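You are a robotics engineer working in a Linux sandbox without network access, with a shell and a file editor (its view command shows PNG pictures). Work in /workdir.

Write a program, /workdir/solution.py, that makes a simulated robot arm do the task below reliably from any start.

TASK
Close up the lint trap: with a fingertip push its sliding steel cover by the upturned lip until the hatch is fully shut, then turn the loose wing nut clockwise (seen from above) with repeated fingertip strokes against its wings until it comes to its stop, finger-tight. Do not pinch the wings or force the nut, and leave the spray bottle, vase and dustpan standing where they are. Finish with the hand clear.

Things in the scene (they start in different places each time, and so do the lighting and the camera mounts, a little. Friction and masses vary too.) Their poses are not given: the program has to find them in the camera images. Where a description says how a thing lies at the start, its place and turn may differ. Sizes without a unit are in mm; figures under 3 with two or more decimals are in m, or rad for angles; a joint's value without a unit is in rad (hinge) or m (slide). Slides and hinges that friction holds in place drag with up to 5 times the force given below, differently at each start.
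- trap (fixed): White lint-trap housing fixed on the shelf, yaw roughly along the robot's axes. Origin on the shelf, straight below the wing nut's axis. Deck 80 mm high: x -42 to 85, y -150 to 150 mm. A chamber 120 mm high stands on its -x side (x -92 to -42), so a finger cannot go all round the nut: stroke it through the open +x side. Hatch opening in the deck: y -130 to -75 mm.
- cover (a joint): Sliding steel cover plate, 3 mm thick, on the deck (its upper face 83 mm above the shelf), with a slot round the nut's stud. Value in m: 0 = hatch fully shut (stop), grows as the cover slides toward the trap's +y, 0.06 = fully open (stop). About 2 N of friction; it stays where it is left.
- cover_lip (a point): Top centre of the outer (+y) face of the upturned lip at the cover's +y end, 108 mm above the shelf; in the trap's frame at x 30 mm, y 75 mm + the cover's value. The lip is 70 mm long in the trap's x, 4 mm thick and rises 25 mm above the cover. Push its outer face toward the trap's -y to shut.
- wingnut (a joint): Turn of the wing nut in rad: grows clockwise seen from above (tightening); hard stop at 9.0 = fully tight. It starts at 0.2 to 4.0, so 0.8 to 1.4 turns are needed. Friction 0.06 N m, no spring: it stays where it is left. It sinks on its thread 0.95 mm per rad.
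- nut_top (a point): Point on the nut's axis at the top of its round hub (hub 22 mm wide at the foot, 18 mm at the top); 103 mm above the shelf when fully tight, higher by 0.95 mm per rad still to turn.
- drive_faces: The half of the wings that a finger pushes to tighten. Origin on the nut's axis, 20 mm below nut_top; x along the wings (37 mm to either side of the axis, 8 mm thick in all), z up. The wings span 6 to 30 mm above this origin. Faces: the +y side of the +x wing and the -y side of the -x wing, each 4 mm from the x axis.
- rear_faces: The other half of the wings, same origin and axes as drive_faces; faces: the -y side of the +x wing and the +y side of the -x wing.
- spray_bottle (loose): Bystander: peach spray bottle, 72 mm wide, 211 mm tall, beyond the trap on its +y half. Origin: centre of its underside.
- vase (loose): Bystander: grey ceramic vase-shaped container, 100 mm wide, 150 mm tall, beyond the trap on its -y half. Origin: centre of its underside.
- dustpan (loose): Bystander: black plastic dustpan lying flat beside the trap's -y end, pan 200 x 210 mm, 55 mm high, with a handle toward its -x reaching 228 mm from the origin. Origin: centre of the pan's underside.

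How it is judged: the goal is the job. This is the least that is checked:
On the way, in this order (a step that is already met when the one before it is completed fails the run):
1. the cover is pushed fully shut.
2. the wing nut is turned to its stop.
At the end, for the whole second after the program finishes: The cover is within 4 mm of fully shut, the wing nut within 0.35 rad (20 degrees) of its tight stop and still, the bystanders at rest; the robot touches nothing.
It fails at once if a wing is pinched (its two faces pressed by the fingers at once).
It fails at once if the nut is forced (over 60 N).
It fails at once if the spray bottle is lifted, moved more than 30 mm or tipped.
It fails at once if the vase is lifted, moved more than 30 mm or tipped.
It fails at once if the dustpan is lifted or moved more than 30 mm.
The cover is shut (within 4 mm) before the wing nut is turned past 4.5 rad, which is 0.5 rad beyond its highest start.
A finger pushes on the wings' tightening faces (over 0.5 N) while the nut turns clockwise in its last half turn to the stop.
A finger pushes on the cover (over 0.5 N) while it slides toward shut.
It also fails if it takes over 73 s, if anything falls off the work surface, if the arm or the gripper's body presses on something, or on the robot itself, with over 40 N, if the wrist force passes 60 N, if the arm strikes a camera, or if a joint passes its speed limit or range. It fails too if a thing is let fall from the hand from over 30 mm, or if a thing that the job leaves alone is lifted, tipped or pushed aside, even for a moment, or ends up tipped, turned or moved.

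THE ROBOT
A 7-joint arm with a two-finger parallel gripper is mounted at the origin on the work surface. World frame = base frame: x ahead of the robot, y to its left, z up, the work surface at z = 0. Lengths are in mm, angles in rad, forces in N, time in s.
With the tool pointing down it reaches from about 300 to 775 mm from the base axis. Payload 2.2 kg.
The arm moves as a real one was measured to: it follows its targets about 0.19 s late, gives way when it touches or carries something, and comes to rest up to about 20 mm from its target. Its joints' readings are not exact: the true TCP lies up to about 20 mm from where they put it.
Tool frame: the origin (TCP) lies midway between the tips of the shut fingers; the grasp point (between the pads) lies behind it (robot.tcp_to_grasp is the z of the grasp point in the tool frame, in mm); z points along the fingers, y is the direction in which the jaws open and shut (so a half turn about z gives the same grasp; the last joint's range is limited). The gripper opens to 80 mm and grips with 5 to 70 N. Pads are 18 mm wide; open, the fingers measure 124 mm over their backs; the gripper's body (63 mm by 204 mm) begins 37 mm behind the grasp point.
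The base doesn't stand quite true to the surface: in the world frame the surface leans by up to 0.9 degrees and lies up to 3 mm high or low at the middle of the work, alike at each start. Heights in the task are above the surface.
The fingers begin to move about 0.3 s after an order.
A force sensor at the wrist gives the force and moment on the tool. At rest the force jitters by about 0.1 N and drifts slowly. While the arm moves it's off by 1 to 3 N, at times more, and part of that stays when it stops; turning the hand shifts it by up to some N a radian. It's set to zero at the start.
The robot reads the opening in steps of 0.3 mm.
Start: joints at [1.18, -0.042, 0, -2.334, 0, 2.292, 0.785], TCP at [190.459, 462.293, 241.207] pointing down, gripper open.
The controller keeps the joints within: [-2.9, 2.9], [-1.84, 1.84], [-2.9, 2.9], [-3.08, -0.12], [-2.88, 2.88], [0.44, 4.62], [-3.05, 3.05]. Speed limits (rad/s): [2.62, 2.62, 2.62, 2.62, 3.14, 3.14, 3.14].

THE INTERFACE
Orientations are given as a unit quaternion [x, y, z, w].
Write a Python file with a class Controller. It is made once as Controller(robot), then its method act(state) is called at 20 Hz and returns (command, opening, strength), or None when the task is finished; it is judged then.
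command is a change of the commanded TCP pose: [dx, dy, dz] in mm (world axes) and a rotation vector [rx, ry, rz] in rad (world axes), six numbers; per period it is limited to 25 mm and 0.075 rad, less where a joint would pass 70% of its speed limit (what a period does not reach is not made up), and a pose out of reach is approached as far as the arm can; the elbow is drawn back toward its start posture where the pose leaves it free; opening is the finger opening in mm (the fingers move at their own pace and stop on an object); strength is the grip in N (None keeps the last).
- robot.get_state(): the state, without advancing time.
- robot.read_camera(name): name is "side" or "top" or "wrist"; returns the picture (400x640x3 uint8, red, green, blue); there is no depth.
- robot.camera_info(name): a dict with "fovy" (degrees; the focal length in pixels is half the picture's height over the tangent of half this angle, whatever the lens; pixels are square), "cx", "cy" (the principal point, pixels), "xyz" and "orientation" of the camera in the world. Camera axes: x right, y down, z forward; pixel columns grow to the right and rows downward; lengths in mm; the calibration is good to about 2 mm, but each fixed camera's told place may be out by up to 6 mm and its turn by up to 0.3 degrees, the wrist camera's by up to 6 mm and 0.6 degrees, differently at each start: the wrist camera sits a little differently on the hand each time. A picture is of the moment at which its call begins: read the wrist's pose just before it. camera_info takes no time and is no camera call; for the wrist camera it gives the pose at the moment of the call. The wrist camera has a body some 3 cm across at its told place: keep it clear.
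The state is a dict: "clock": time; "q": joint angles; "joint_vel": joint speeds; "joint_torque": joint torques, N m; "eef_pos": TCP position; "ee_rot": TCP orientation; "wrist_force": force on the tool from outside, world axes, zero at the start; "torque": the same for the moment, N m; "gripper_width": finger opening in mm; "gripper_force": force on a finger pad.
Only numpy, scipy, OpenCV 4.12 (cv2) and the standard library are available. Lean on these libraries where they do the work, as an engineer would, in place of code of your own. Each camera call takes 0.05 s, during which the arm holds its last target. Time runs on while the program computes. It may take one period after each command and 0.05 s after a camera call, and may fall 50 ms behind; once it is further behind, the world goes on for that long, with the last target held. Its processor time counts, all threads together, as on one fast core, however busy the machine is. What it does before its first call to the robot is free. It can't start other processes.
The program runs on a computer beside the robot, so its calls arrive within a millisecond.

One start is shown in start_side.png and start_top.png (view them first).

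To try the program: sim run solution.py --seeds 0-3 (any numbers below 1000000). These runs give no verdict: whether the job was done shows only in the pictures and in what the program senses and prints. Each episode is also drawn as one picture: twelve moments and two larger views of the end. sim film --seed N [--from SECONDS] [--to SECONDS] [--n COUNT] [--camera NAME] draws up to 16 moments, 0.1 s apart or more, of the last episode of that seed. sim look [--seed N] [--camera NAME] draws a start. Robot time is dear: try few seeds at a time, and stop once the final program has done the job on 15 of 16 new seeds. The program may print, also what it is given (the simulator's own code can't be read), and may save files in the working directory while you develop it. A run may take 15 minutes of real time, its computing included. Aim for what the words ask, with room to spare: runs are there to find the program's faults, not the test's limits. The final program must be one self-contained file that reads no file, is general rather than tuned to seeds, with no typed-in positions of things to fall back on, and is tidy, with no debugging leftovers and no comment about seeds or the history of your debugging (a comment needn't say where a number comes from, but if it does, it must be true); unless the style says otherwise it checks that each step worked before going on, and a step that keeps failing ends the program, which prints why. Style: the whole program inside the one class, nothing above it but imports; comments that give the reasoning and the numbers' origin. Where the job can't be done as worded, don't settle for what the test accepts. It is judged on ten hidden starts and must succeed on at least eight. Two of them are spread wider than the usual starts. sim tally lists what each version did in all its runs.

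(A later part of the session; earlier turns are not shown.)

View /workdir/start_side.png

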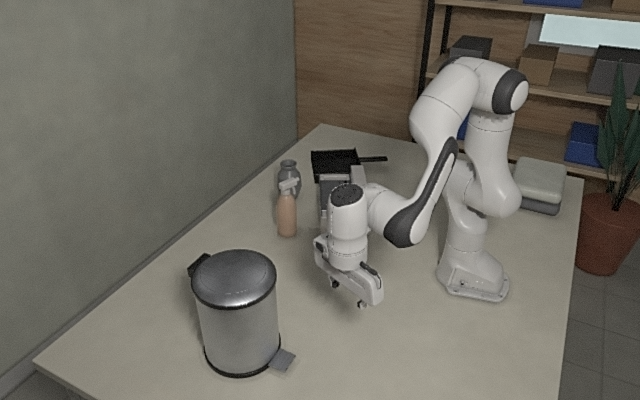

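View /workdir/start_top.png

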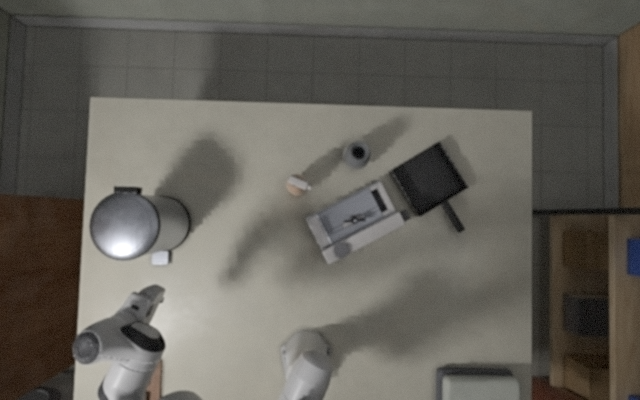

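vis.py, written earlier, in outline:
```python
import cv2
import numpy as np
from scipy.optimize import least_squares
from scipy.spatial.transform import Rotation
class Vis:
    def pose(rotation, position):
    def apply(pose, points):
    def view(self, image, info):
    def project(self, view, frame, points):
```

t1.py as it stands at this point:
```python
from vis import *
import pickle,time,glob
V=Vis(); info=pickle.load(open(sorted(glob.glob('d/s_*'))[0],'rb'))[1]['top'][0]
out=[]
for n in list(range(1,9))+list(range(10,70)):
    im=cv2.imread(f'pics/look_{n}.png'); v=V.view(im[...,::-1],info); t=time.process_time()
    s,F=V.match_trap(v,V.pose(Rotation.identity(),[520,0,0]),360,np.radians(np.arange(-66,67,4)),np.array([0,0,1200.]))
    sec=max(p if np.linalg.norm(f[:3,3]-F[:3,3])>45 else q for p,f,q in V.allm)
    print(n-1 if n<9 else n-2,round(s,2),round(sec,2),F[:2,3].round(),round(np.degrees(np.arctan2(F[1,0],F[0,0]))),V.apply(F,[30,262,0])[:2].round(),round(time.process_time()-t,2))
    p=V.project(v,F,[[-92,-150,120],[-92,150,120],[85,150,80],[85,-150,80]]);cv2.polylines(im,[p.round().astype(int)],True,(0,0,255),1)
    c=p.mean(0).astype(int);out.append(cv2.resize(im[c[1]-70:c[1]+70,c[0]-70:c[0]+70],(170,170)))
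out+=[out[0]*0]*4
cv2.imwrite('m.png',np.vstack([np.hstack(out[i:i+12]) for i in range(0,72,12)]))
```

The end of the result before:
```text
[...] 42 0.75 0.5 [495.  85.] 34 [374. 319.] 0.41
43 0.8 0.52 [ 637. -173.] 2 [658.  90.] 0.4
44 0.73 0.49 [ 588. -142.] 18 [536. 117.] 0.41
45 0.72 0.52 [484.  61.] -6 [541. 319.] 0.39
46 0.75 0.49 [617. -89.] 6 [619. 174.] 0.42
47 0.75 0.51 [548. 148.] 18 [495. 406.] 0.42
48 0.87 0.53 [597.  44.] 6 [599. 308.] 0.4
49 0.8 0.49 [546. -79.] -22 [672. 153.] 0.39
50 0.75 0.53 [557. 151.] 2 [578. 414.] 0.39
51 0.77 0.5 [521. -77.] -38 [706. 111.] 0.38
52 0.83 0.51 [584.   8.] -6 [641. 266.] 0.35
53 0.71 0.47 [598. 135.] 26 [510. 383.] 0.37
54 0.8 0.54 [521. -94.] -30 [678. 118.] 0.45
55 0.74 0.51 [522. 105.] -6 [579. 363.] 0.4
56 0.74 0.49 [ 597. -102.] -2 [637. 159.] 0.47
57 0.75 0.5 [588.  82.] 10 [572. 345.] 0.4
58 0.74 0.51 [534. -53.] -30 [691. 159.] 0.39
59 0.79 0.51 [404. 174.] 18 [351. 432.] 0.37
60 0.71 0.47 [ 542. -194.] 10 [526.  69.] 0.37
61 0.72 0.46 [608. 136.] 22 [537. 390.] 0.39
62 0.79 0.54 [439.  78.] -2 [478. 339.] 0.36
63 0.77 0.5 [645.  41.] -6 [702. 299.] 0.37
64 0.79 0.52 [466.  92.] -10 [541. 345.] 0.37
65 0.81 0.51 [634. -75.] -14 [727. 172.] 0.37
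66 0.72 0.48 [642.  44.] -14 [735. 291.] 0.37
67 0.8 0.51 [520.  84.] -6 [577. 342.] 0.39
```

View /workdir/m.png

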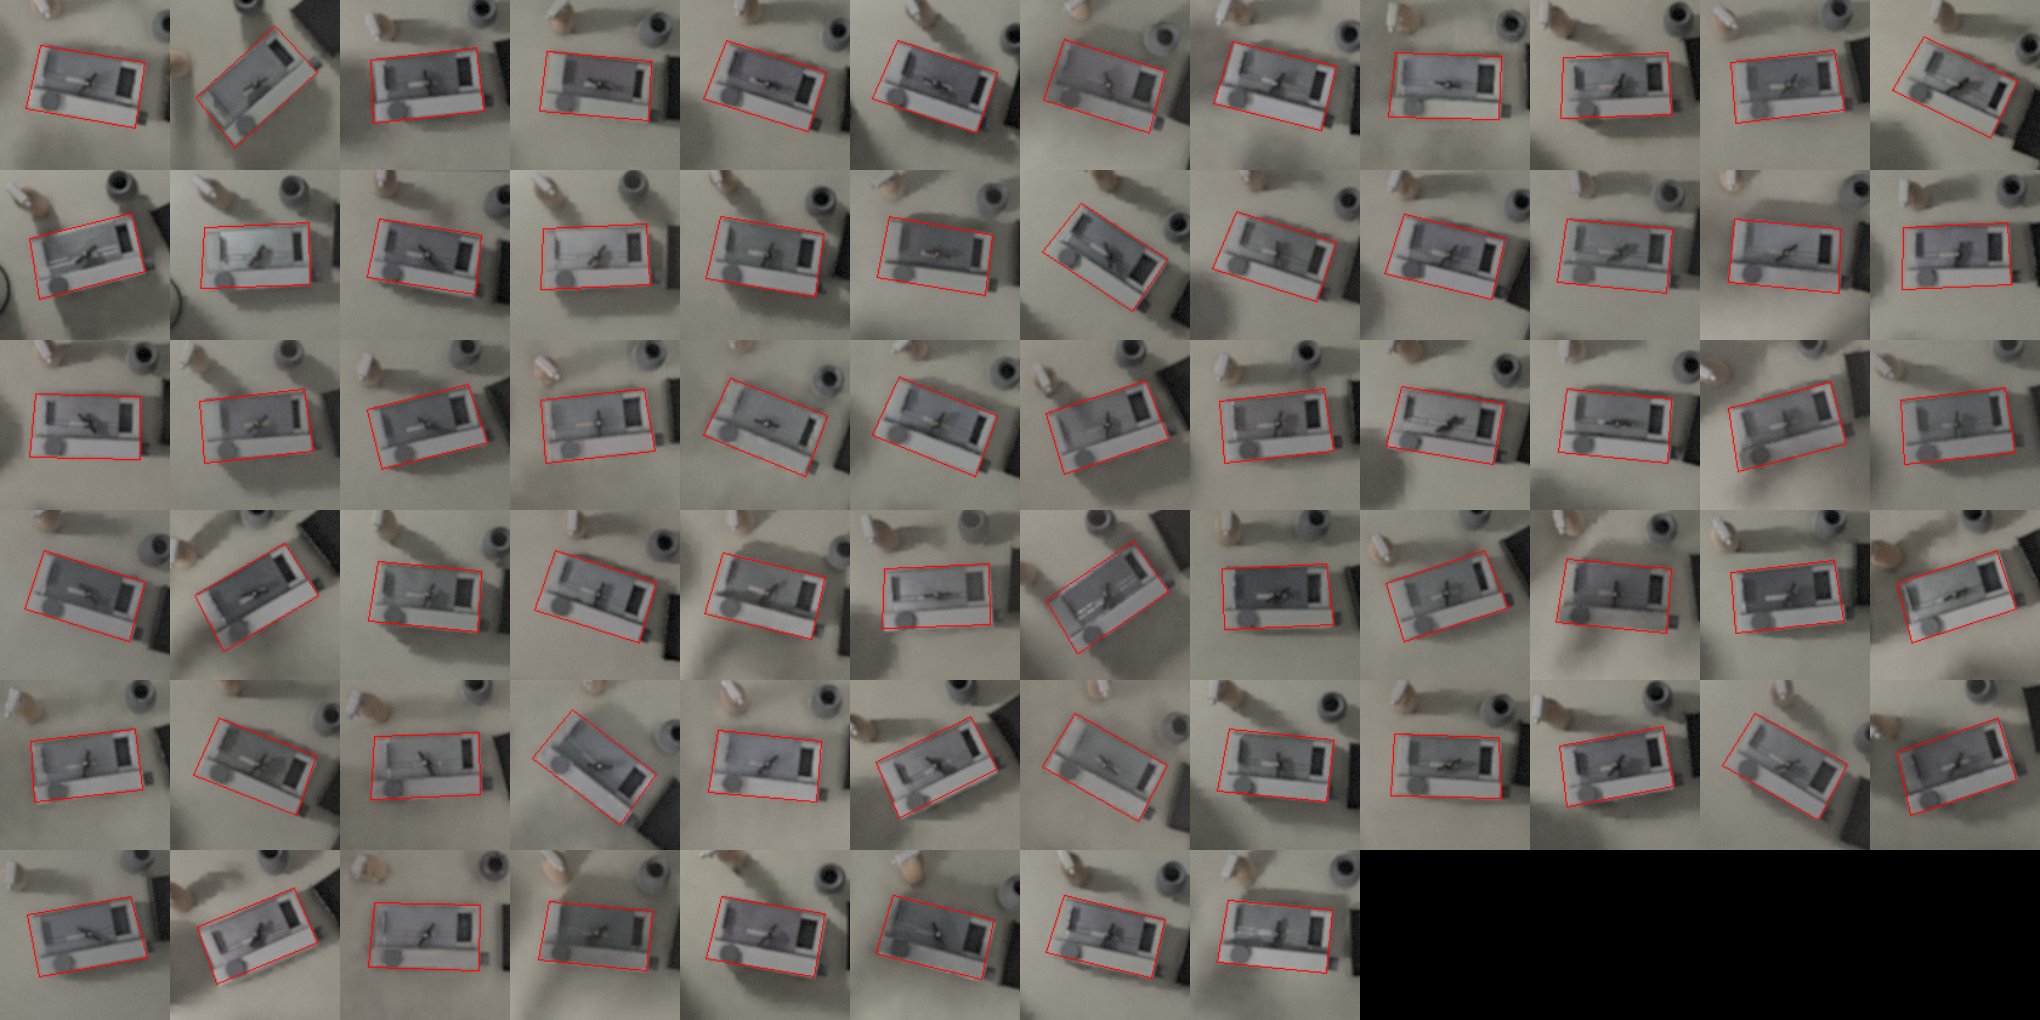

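```bash
cd /workdir; python3 -c "
import cv2,numpy as np
ims=[cv2.resize(cv2.imread(f'pics/look_{i+2}.png')[110:330,60:380],None,fx=2,fy=2,interpolation=cv2.INTER_CUBIC) for i in (12,13,59,47,61,50)]
cv2.imwrite('m.png',np.vstack([np.hstack(ims[:3]),np.hstack(ims[3:])]))"; sim look --seed 12 --camera side; sim look --seed 59 --camera side;  python3 -c "
import cv2,numpy as np
cv2.imwrite('m2.png',cv2.resize(np.hstack([cv2.imread(f'pics/look_{i}.png') for i in (94,95)]),None,fx=1.5,fy=1.5))"
```

View /workdir/m.png

View /workdir/m2.png

```text
picture: /workdir/pics/look_94.png
picture: /workdir/pics/look_95.png
```

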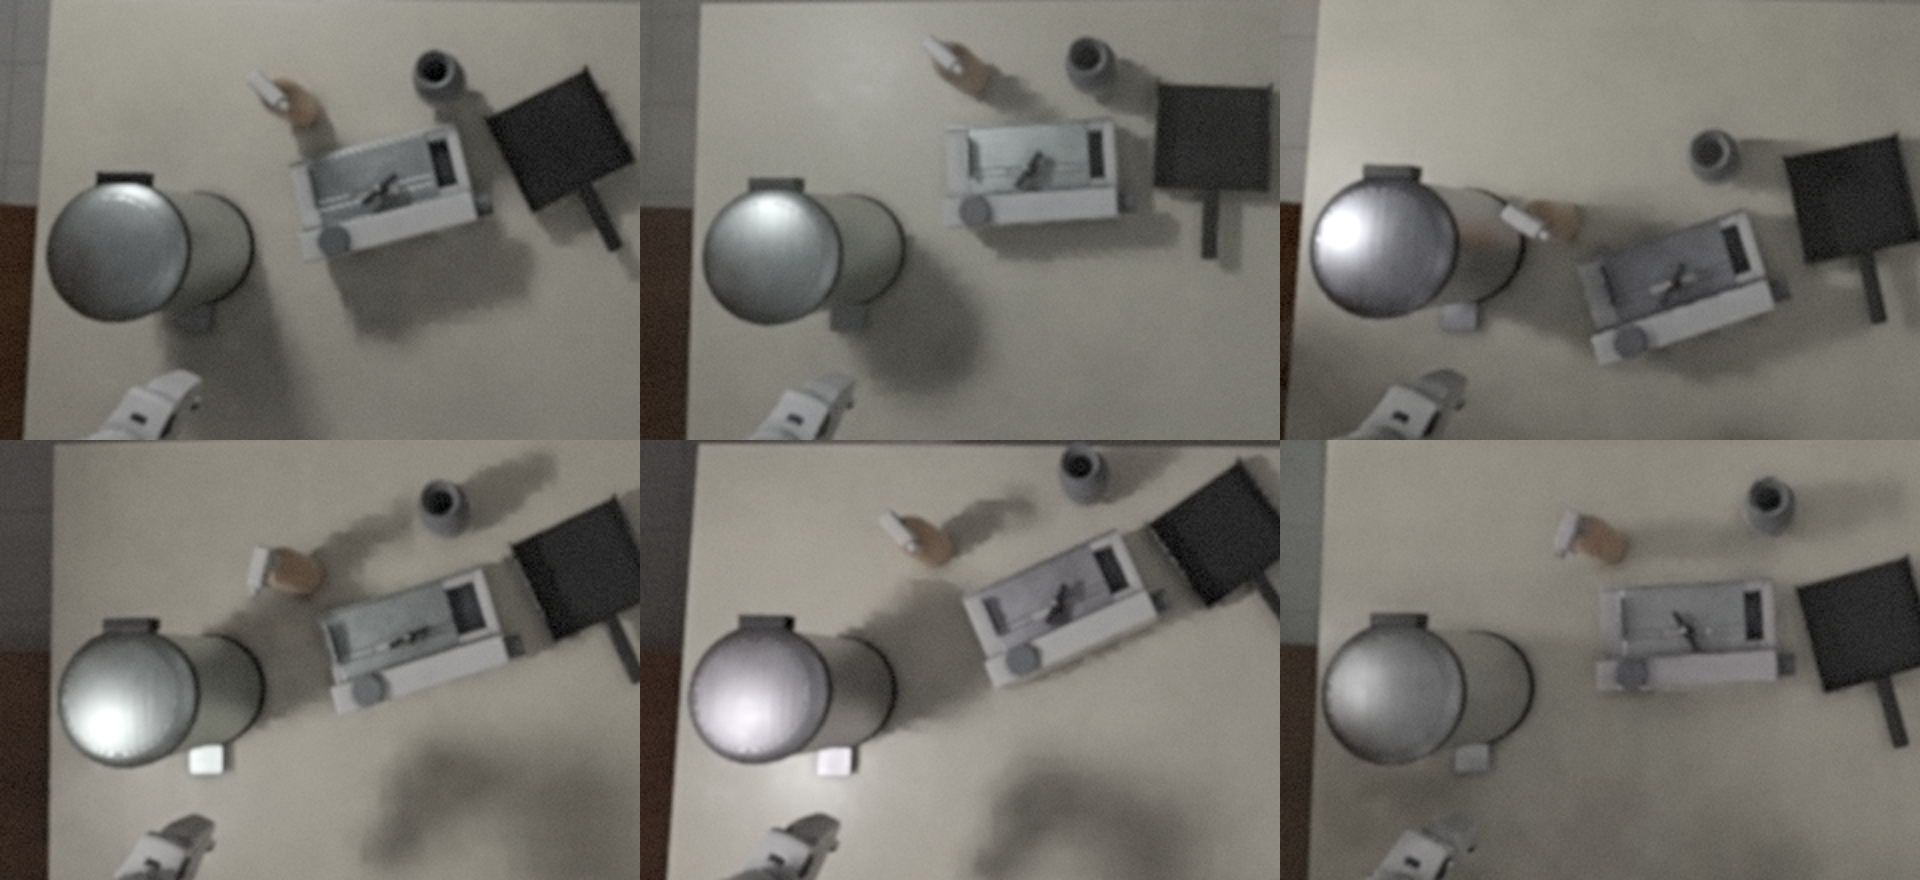

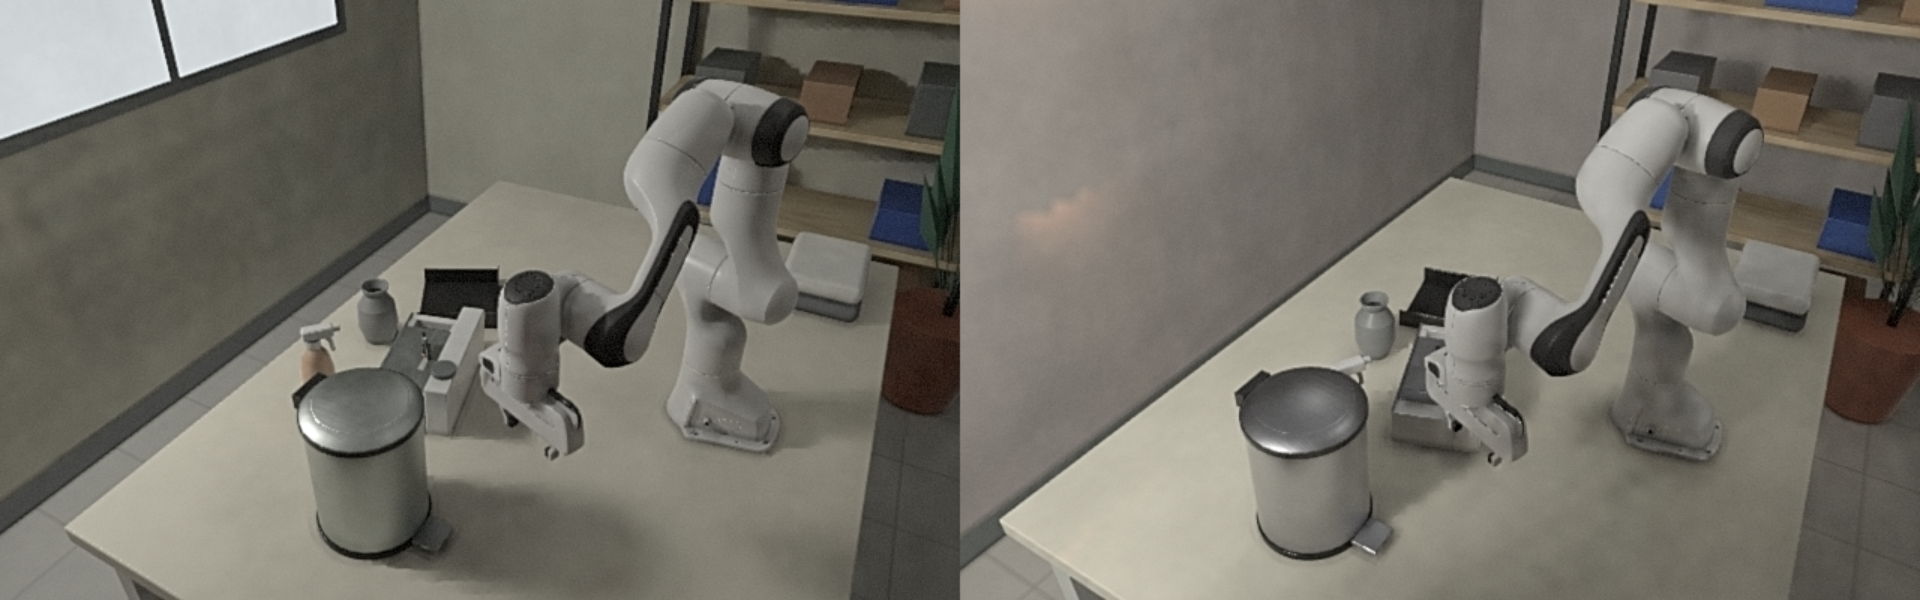

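```bash
cd /workdir; cat >> vis.py <<'E'

    # start, end, a direction into the part, and the part's shade against what lies beyond: +1 lighter, -1 darker, 0 the table
    TRAP_EDGES = (
        ((-92, -146, 120), (-92, 50, 120), (1, 0, 0), 0),
        ((-42.5, -146, 120), (-42.5, 50, 120), (-1, 0, 0), 1),
        ((-89, -150, 120), (-45, -150, 120), (0, 1, 0), 1),
        ((-89, 150, 120), (-45, 150, 120), (0, -1, 0), 0),
        ((-32, -150, 80), (78, -150, 80), (0, 1, 0), 0),
        ((-32, 150, 80), (-10, 150, 80), (0, -1, 0), 0),
        ((86, -146, 84), (86, 146, 84), (-1, 0, 0), 0),
        ((-35, -148, 84), (-35, -137, 84), (1, 0, 0), 1),
        ((81, -148, 80), (81, -137, 80), (-1, 0, 0), 1),
    )

    def pad_edges(self, width):
        edges = []
        for side in (1, -1):
            inner, outer = side * width / 2, side * (width / 2 + 9.7)
            edges += [((8.1, inner, -1), (8.1, outer, -1), (0, 0, -1), -1),
                      ((-8.1, inner, -16.6), (-8.1, outer - 2 * side, -16.6), (1, 0, 0), -1),
                      ((8.1, outer, -2), (8.1, outer, -15), (0, -side, 0), -1)]
        return edges

    @staticmethod
    def cut(edges, length):
        points, inward, shades = [], [], []
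        for start, end, into, shade in edges:
            count = max(1, round(np.linalg.norm(np.subtract(end, start)) / length))
            points += list(np.linspace(start, end, 6 * count).reshape(count, 6, 3))
            inward += [into] * count
            shades += [shade] * count
        return np.array(points), np.array(inward, float), np.array(shades)

    @staticmethod
    def sample(layer, pixels):
        flat = pixels.reshape(len(pixels), -1, 2).astype(np.float32)
        values = cv2.remap(layer, flat, None, cv2.INTER_LINEAR, borderValue=np.nan)
        return values.reshape(pixels.shape[:-1])

    def edge_profiles(self, view, frame, pieces, offsets):
        points, inward, shades = pieces
        pixels = self.project(view, frame, points)
        along = pixels[:, -1] - pixels[:, 0]
        normal = along[:, ::-1] * [1, -1] / np.linalg.norm(along, axis=1, keepdims=True)
        inside = self.project(view, frame, points[:, 0] + inward) - pixels[:, 0]
        normal *= np.sign(np.sum(normal * inside, axis=1, keepdims=True))
        probes = pixels[:, None] + offsets[:, None, None] * normal[:, None, None]
        def rise(layer, half):
            step = half * normal[:, None, None]
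            return (self.sample(layer, probes + step) - self.sample(layer, probes - step)).mean(axis=2)
        grey = rise(view["grey"], 1)
        rgb=view["rgb"]
        yellow = rise(cv2.GaussianBlur((rgb[..., 0] + rgb[..., 1]) / 2 - rgb[..., 2],(0,0),.8), 1.5)
        strength = np.where(shades[:, None] == 0, np.minimum(np.abs(grey),30) * 0.5 - 1.5 * yellow, shades[:, None] * grey)
        return pixels.mean(axis=1), normal, np.nan_to_num(strength)

    def fit_edges(self, view, frame, pieces, reaches, turn_sigma):
        middles = pieces[0].mean(axis=1)
        pivot = middles.mean(axis=0)
        def moved(x):
            turn = Rotation.from_rotvec(x[3:] / 100)
            return frame @ self.pose(turn, x[:3] + pivot - turn.apply(pivot))
        x = np.zeros(6)
        for reach in reaches:
            offsets = np.arange(-reach, reach + 0.1, 0.25)
            centres, normal, strength = self.edge_profiles(view, moved(x), pieces, offsets)
            found = centres + offsets[strength.argmax(axis=1), None] * normal
            weight = np.clip(strength.max(axis=1) / 10, 0, 1)
            def misses(x):
                return np.sum((self.project(view, moved(x), middles) - found) * normal, axis=1)
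            def loss(x):
                miss = misses(x)
                soft = reach / 4
                return np.r_[weight * np.sign(miss) * soft * np.sqrt(np.log1p((miss / soft) ** 2)), x[:3] / 30, x[3:] / 100 / turn_sigma]
            x = least_squares(loss, x, method="lm", max_nfev=70, xtol=1e-4,ftol=1e-4).x
        seen=np.all((centres>3)&(centres<[636,396]),axis=1)
        self.dbg=(found,weight,misses(x))
        return moved(x), np.mean(((weight > 0.5) & (np.abs(misses(x)) < 1.5))[seen])

    def find_pads(self, view, hand, width):
        pieces = self.cut(self.pad_edges(width), 4)
        offsets = np.arange(-40, 40.1, 1.0)
        middles=pieces[0].mean(axis=1)
        grid = np.stack(np.meshgrid(*[np.arange(-9, 9.1, 1.0)] * 3), axis=-1).reshape(-1, 1, 3)
        outside = self.project(view, hand, middles + grid - 0.6 * pieces[1])
        inside = self.project(view, hand, middles + grid + 0.6 * pieces[1])
        log=np.log(view["grey"]+10)
        score = np.nan_to_num(np.minimum(self.sample(log, outside) - self.sample(log, inside),0.6)).sum(axis=1)
        rough = hand @ self.pose(Rotation.identity(), grid[score.argmax(), 0])
        return self.fit_edges(view, rough, pieces, (3, 2), np.array([1e-4,.01,.01]))
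E
cat > t2.py <<'E'
from vis import *
import pickle,time,glob
np.set_printoptions(suppress=True,linewidth=170)
V=Vis(); L,P=pickle.load(open('d/p1.pk','rb'))
def draw(im,v,F,edges,k=2):
    im=cv2.resize(im[...,::-1],None,fx=k,fy=k,interpolation=cv2.INTER_CUBIC)
    for a,b,_,_ in edges:
        p=((V.project(v,F,[a,b])+.5)*k-.5)*16;cv2.line(im,tuple(p[0].astype(int)),tuple(p[1].astype(int)),(0,0,255),1,cv2.LINE_AA,4)
    for p,w,m in zip(*V.dbg):
        if w>.3: cv2.circle(im,tuple((((p+.5)*k-.5)*16).astype(int)),24,(0,255,0),-1,cv2.LINE_AA,4)
    return im
if __name__=='__main__':
  _,st,info,im=P[1]; H=V.pose(Rotation.from_quat(st['ee_rot']),st['eef_pos']);out=[];S=[]
  for n in [9]+list(range(70,94)):
    im=cv2.imread(f'pics/look_{n}.png')[...,::-1];v=V.view(im,info);t=time.process_time()
    F,q=V.find_pads(v,H,80.2);D=np.linalg.inv(H)@F;S.append(D[:3,3]);print(n,D[:3,3].round(1),Rotation.from_matrix(D[:3,:3]).as_rotvec().round(3),round(q,2),round(time.process_time()-t,2))
    out.append(draw(im,v,F,V.pad_edges(80.2))[560:,400:1180])
  print(np.mean(S,0),np.std(S,0))
  cv2.imwrite('m2.png',np.vstack([np.hstack(out[i:i+2]) for i in range(0,10,2)]))
  F0=V.pose(Rotation.from_euler('z',-.17),[430,4,0]);out=[]
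  for k in (5,2,6,7,8,9):
    _,st,info,im=P[k];v=V.view(im,info);t=time.process_time()
    if k in (5,2): s,F=V.match_trap(v,F0,51,np.radians(np.arange(-8,9,2)),(np.linalg.inv(F0)@v['pose'])[:3,3]);print(s,F[:3,3])
    F,q=V.fit_edges(v,F,V.cut(V.TRAP_EDGES,12),(14,8,4,2.5),.05);print(k,V.apply(F,[0,0,100]).round(1),Rotation.from_matrix(F[:3,:3]).as_rotvec().round(3),round(q,2),round(time.process_time()-t,2))
    out.append(draw(im,v,F,V.TRAP_EDGES,1.6))
  cv2.imwrite('m.png',np.vstack([np.hstack(out[i:i+2]) for i in range(0,6,2)]))
E
OMP_NUM_THREADS=1 timeout 600 python3 t2.py
```

View /workdir/m.png

View /workdir/m2.png

```text
9 [-3.2  0.6 -3.2] [ 0.    -0.    -0.009] 1.0 0.06
70 [-2.9 -5.6 -2. ] [ 0.    -0.    -0.006] 1.0 0.05
71 [-4.7 -0.8 -1.2] [-0.    -0.     0.005] 1.0 0.05
72 [ 0.6 -1.1 -3.6] [ 0.    -0.001 -0.001] 1.0 0.05
73 [ 0.8 -1.3  3.3] [ 0.    -0.001 -0.005] 1.0 0.06
74 [3.7 0.1 1.4] [-0.    -0.001  0.005] 1.0 0.05
75 [ 0.4  0.4 -5.6] [ 0.    -0.    -0.005] 1.0 0.06
76 [ 0.4 -3.2 -3.1] [ 0.    -0.001 -0.005] 1.0 0.06
77 [-1.4 -3.8 -3.1] [-0.    -0.     0.007] 0.93 0.06
78 [-0.   1.  -3.2] [-0.    -0.     0.001] 1.0 0.05
79 [-4.  -5.1  1.3] [ 0.    -0.    -0.007] 1.0 0.05
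80 [-4.8  0.1 -0.4] [-0.    -0.     0.008] 1.0 0.05
81 [ 1.7 -1.8 -4.4] [ 0.    -0.    -0.001] 0.93 0.05
82 [-0.1  1.5 -4.2] [-0.    -0.     0.004] 1.0 0.06
83 [-2.6  0.2 -2.7] [-0.    -0.    -0.001] 1.0 0.05
84 [ 1.5 -6.8 -5.1] [ 0.    -0.    -0.002] 1.0 0.05
85 [-2.5 -2.4 -5.3] [-0.    -0.     0.004] 1.0 0.08
86 [ 3.8 -2.8 -5.1] [-0.    -0.     0.005] 0.93 0.05
87 [-3.3 -0.5 -5.4] [-0.    -0.     0.002] 1.0 0.07
88 [-1.9 -4.6 -1.7] [-0.    -0.     0.005] 1.0 0.05
89 [ 0.7 -1.1 -3.6] [ 0.    -0.001 -0.002] 1.0 0.06
90 [ 2.1 -1.4 -3.1] [-0.    -0.     0.003] 1.0 0.06
91 [-2.6 -0.8  0.3] [ 0.    -0.    -0.004] 1.0 0.05
92 [-0.7 -1.  -6.6] [-0.     0.     0.004] 1.0 0.05
93 [ 4.2 -5.9  1.1] [ 0.    -0.    -0.005] 1.0 0.07
[-0.59093874 -1.84505449 -2.61045669] [2.5651898  2.26891123 2.51440349]
0.7330179214477539 [443.26113036  -7.40799814   0.        ]
5 [441.6  -8.8 106.4] [-0.017 -0.041 -0.194] 0.94 0.21
0.772273063659668 [445.18173154 -11.41152256   0.        ]
2 [442.9 -11.7 105.5] [-0.017 -0.042 -0.2  ] 0.96 0.2
6 [442.6  -6.1 106.5] [-0.024 -0.018 -0.198] 0.91 0.07
7 [442.9  -4.9 108.5] [-0.022 -0.019 -0.197] 0.98 0.06
8 [443.6  -7.7 102. ] [-0.025 -0.004 -0.194] 0.9 0.08
9 [440.6  -4.9 106.5] [-0.017 -0.043 -0.189] 0.88 0.05
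```

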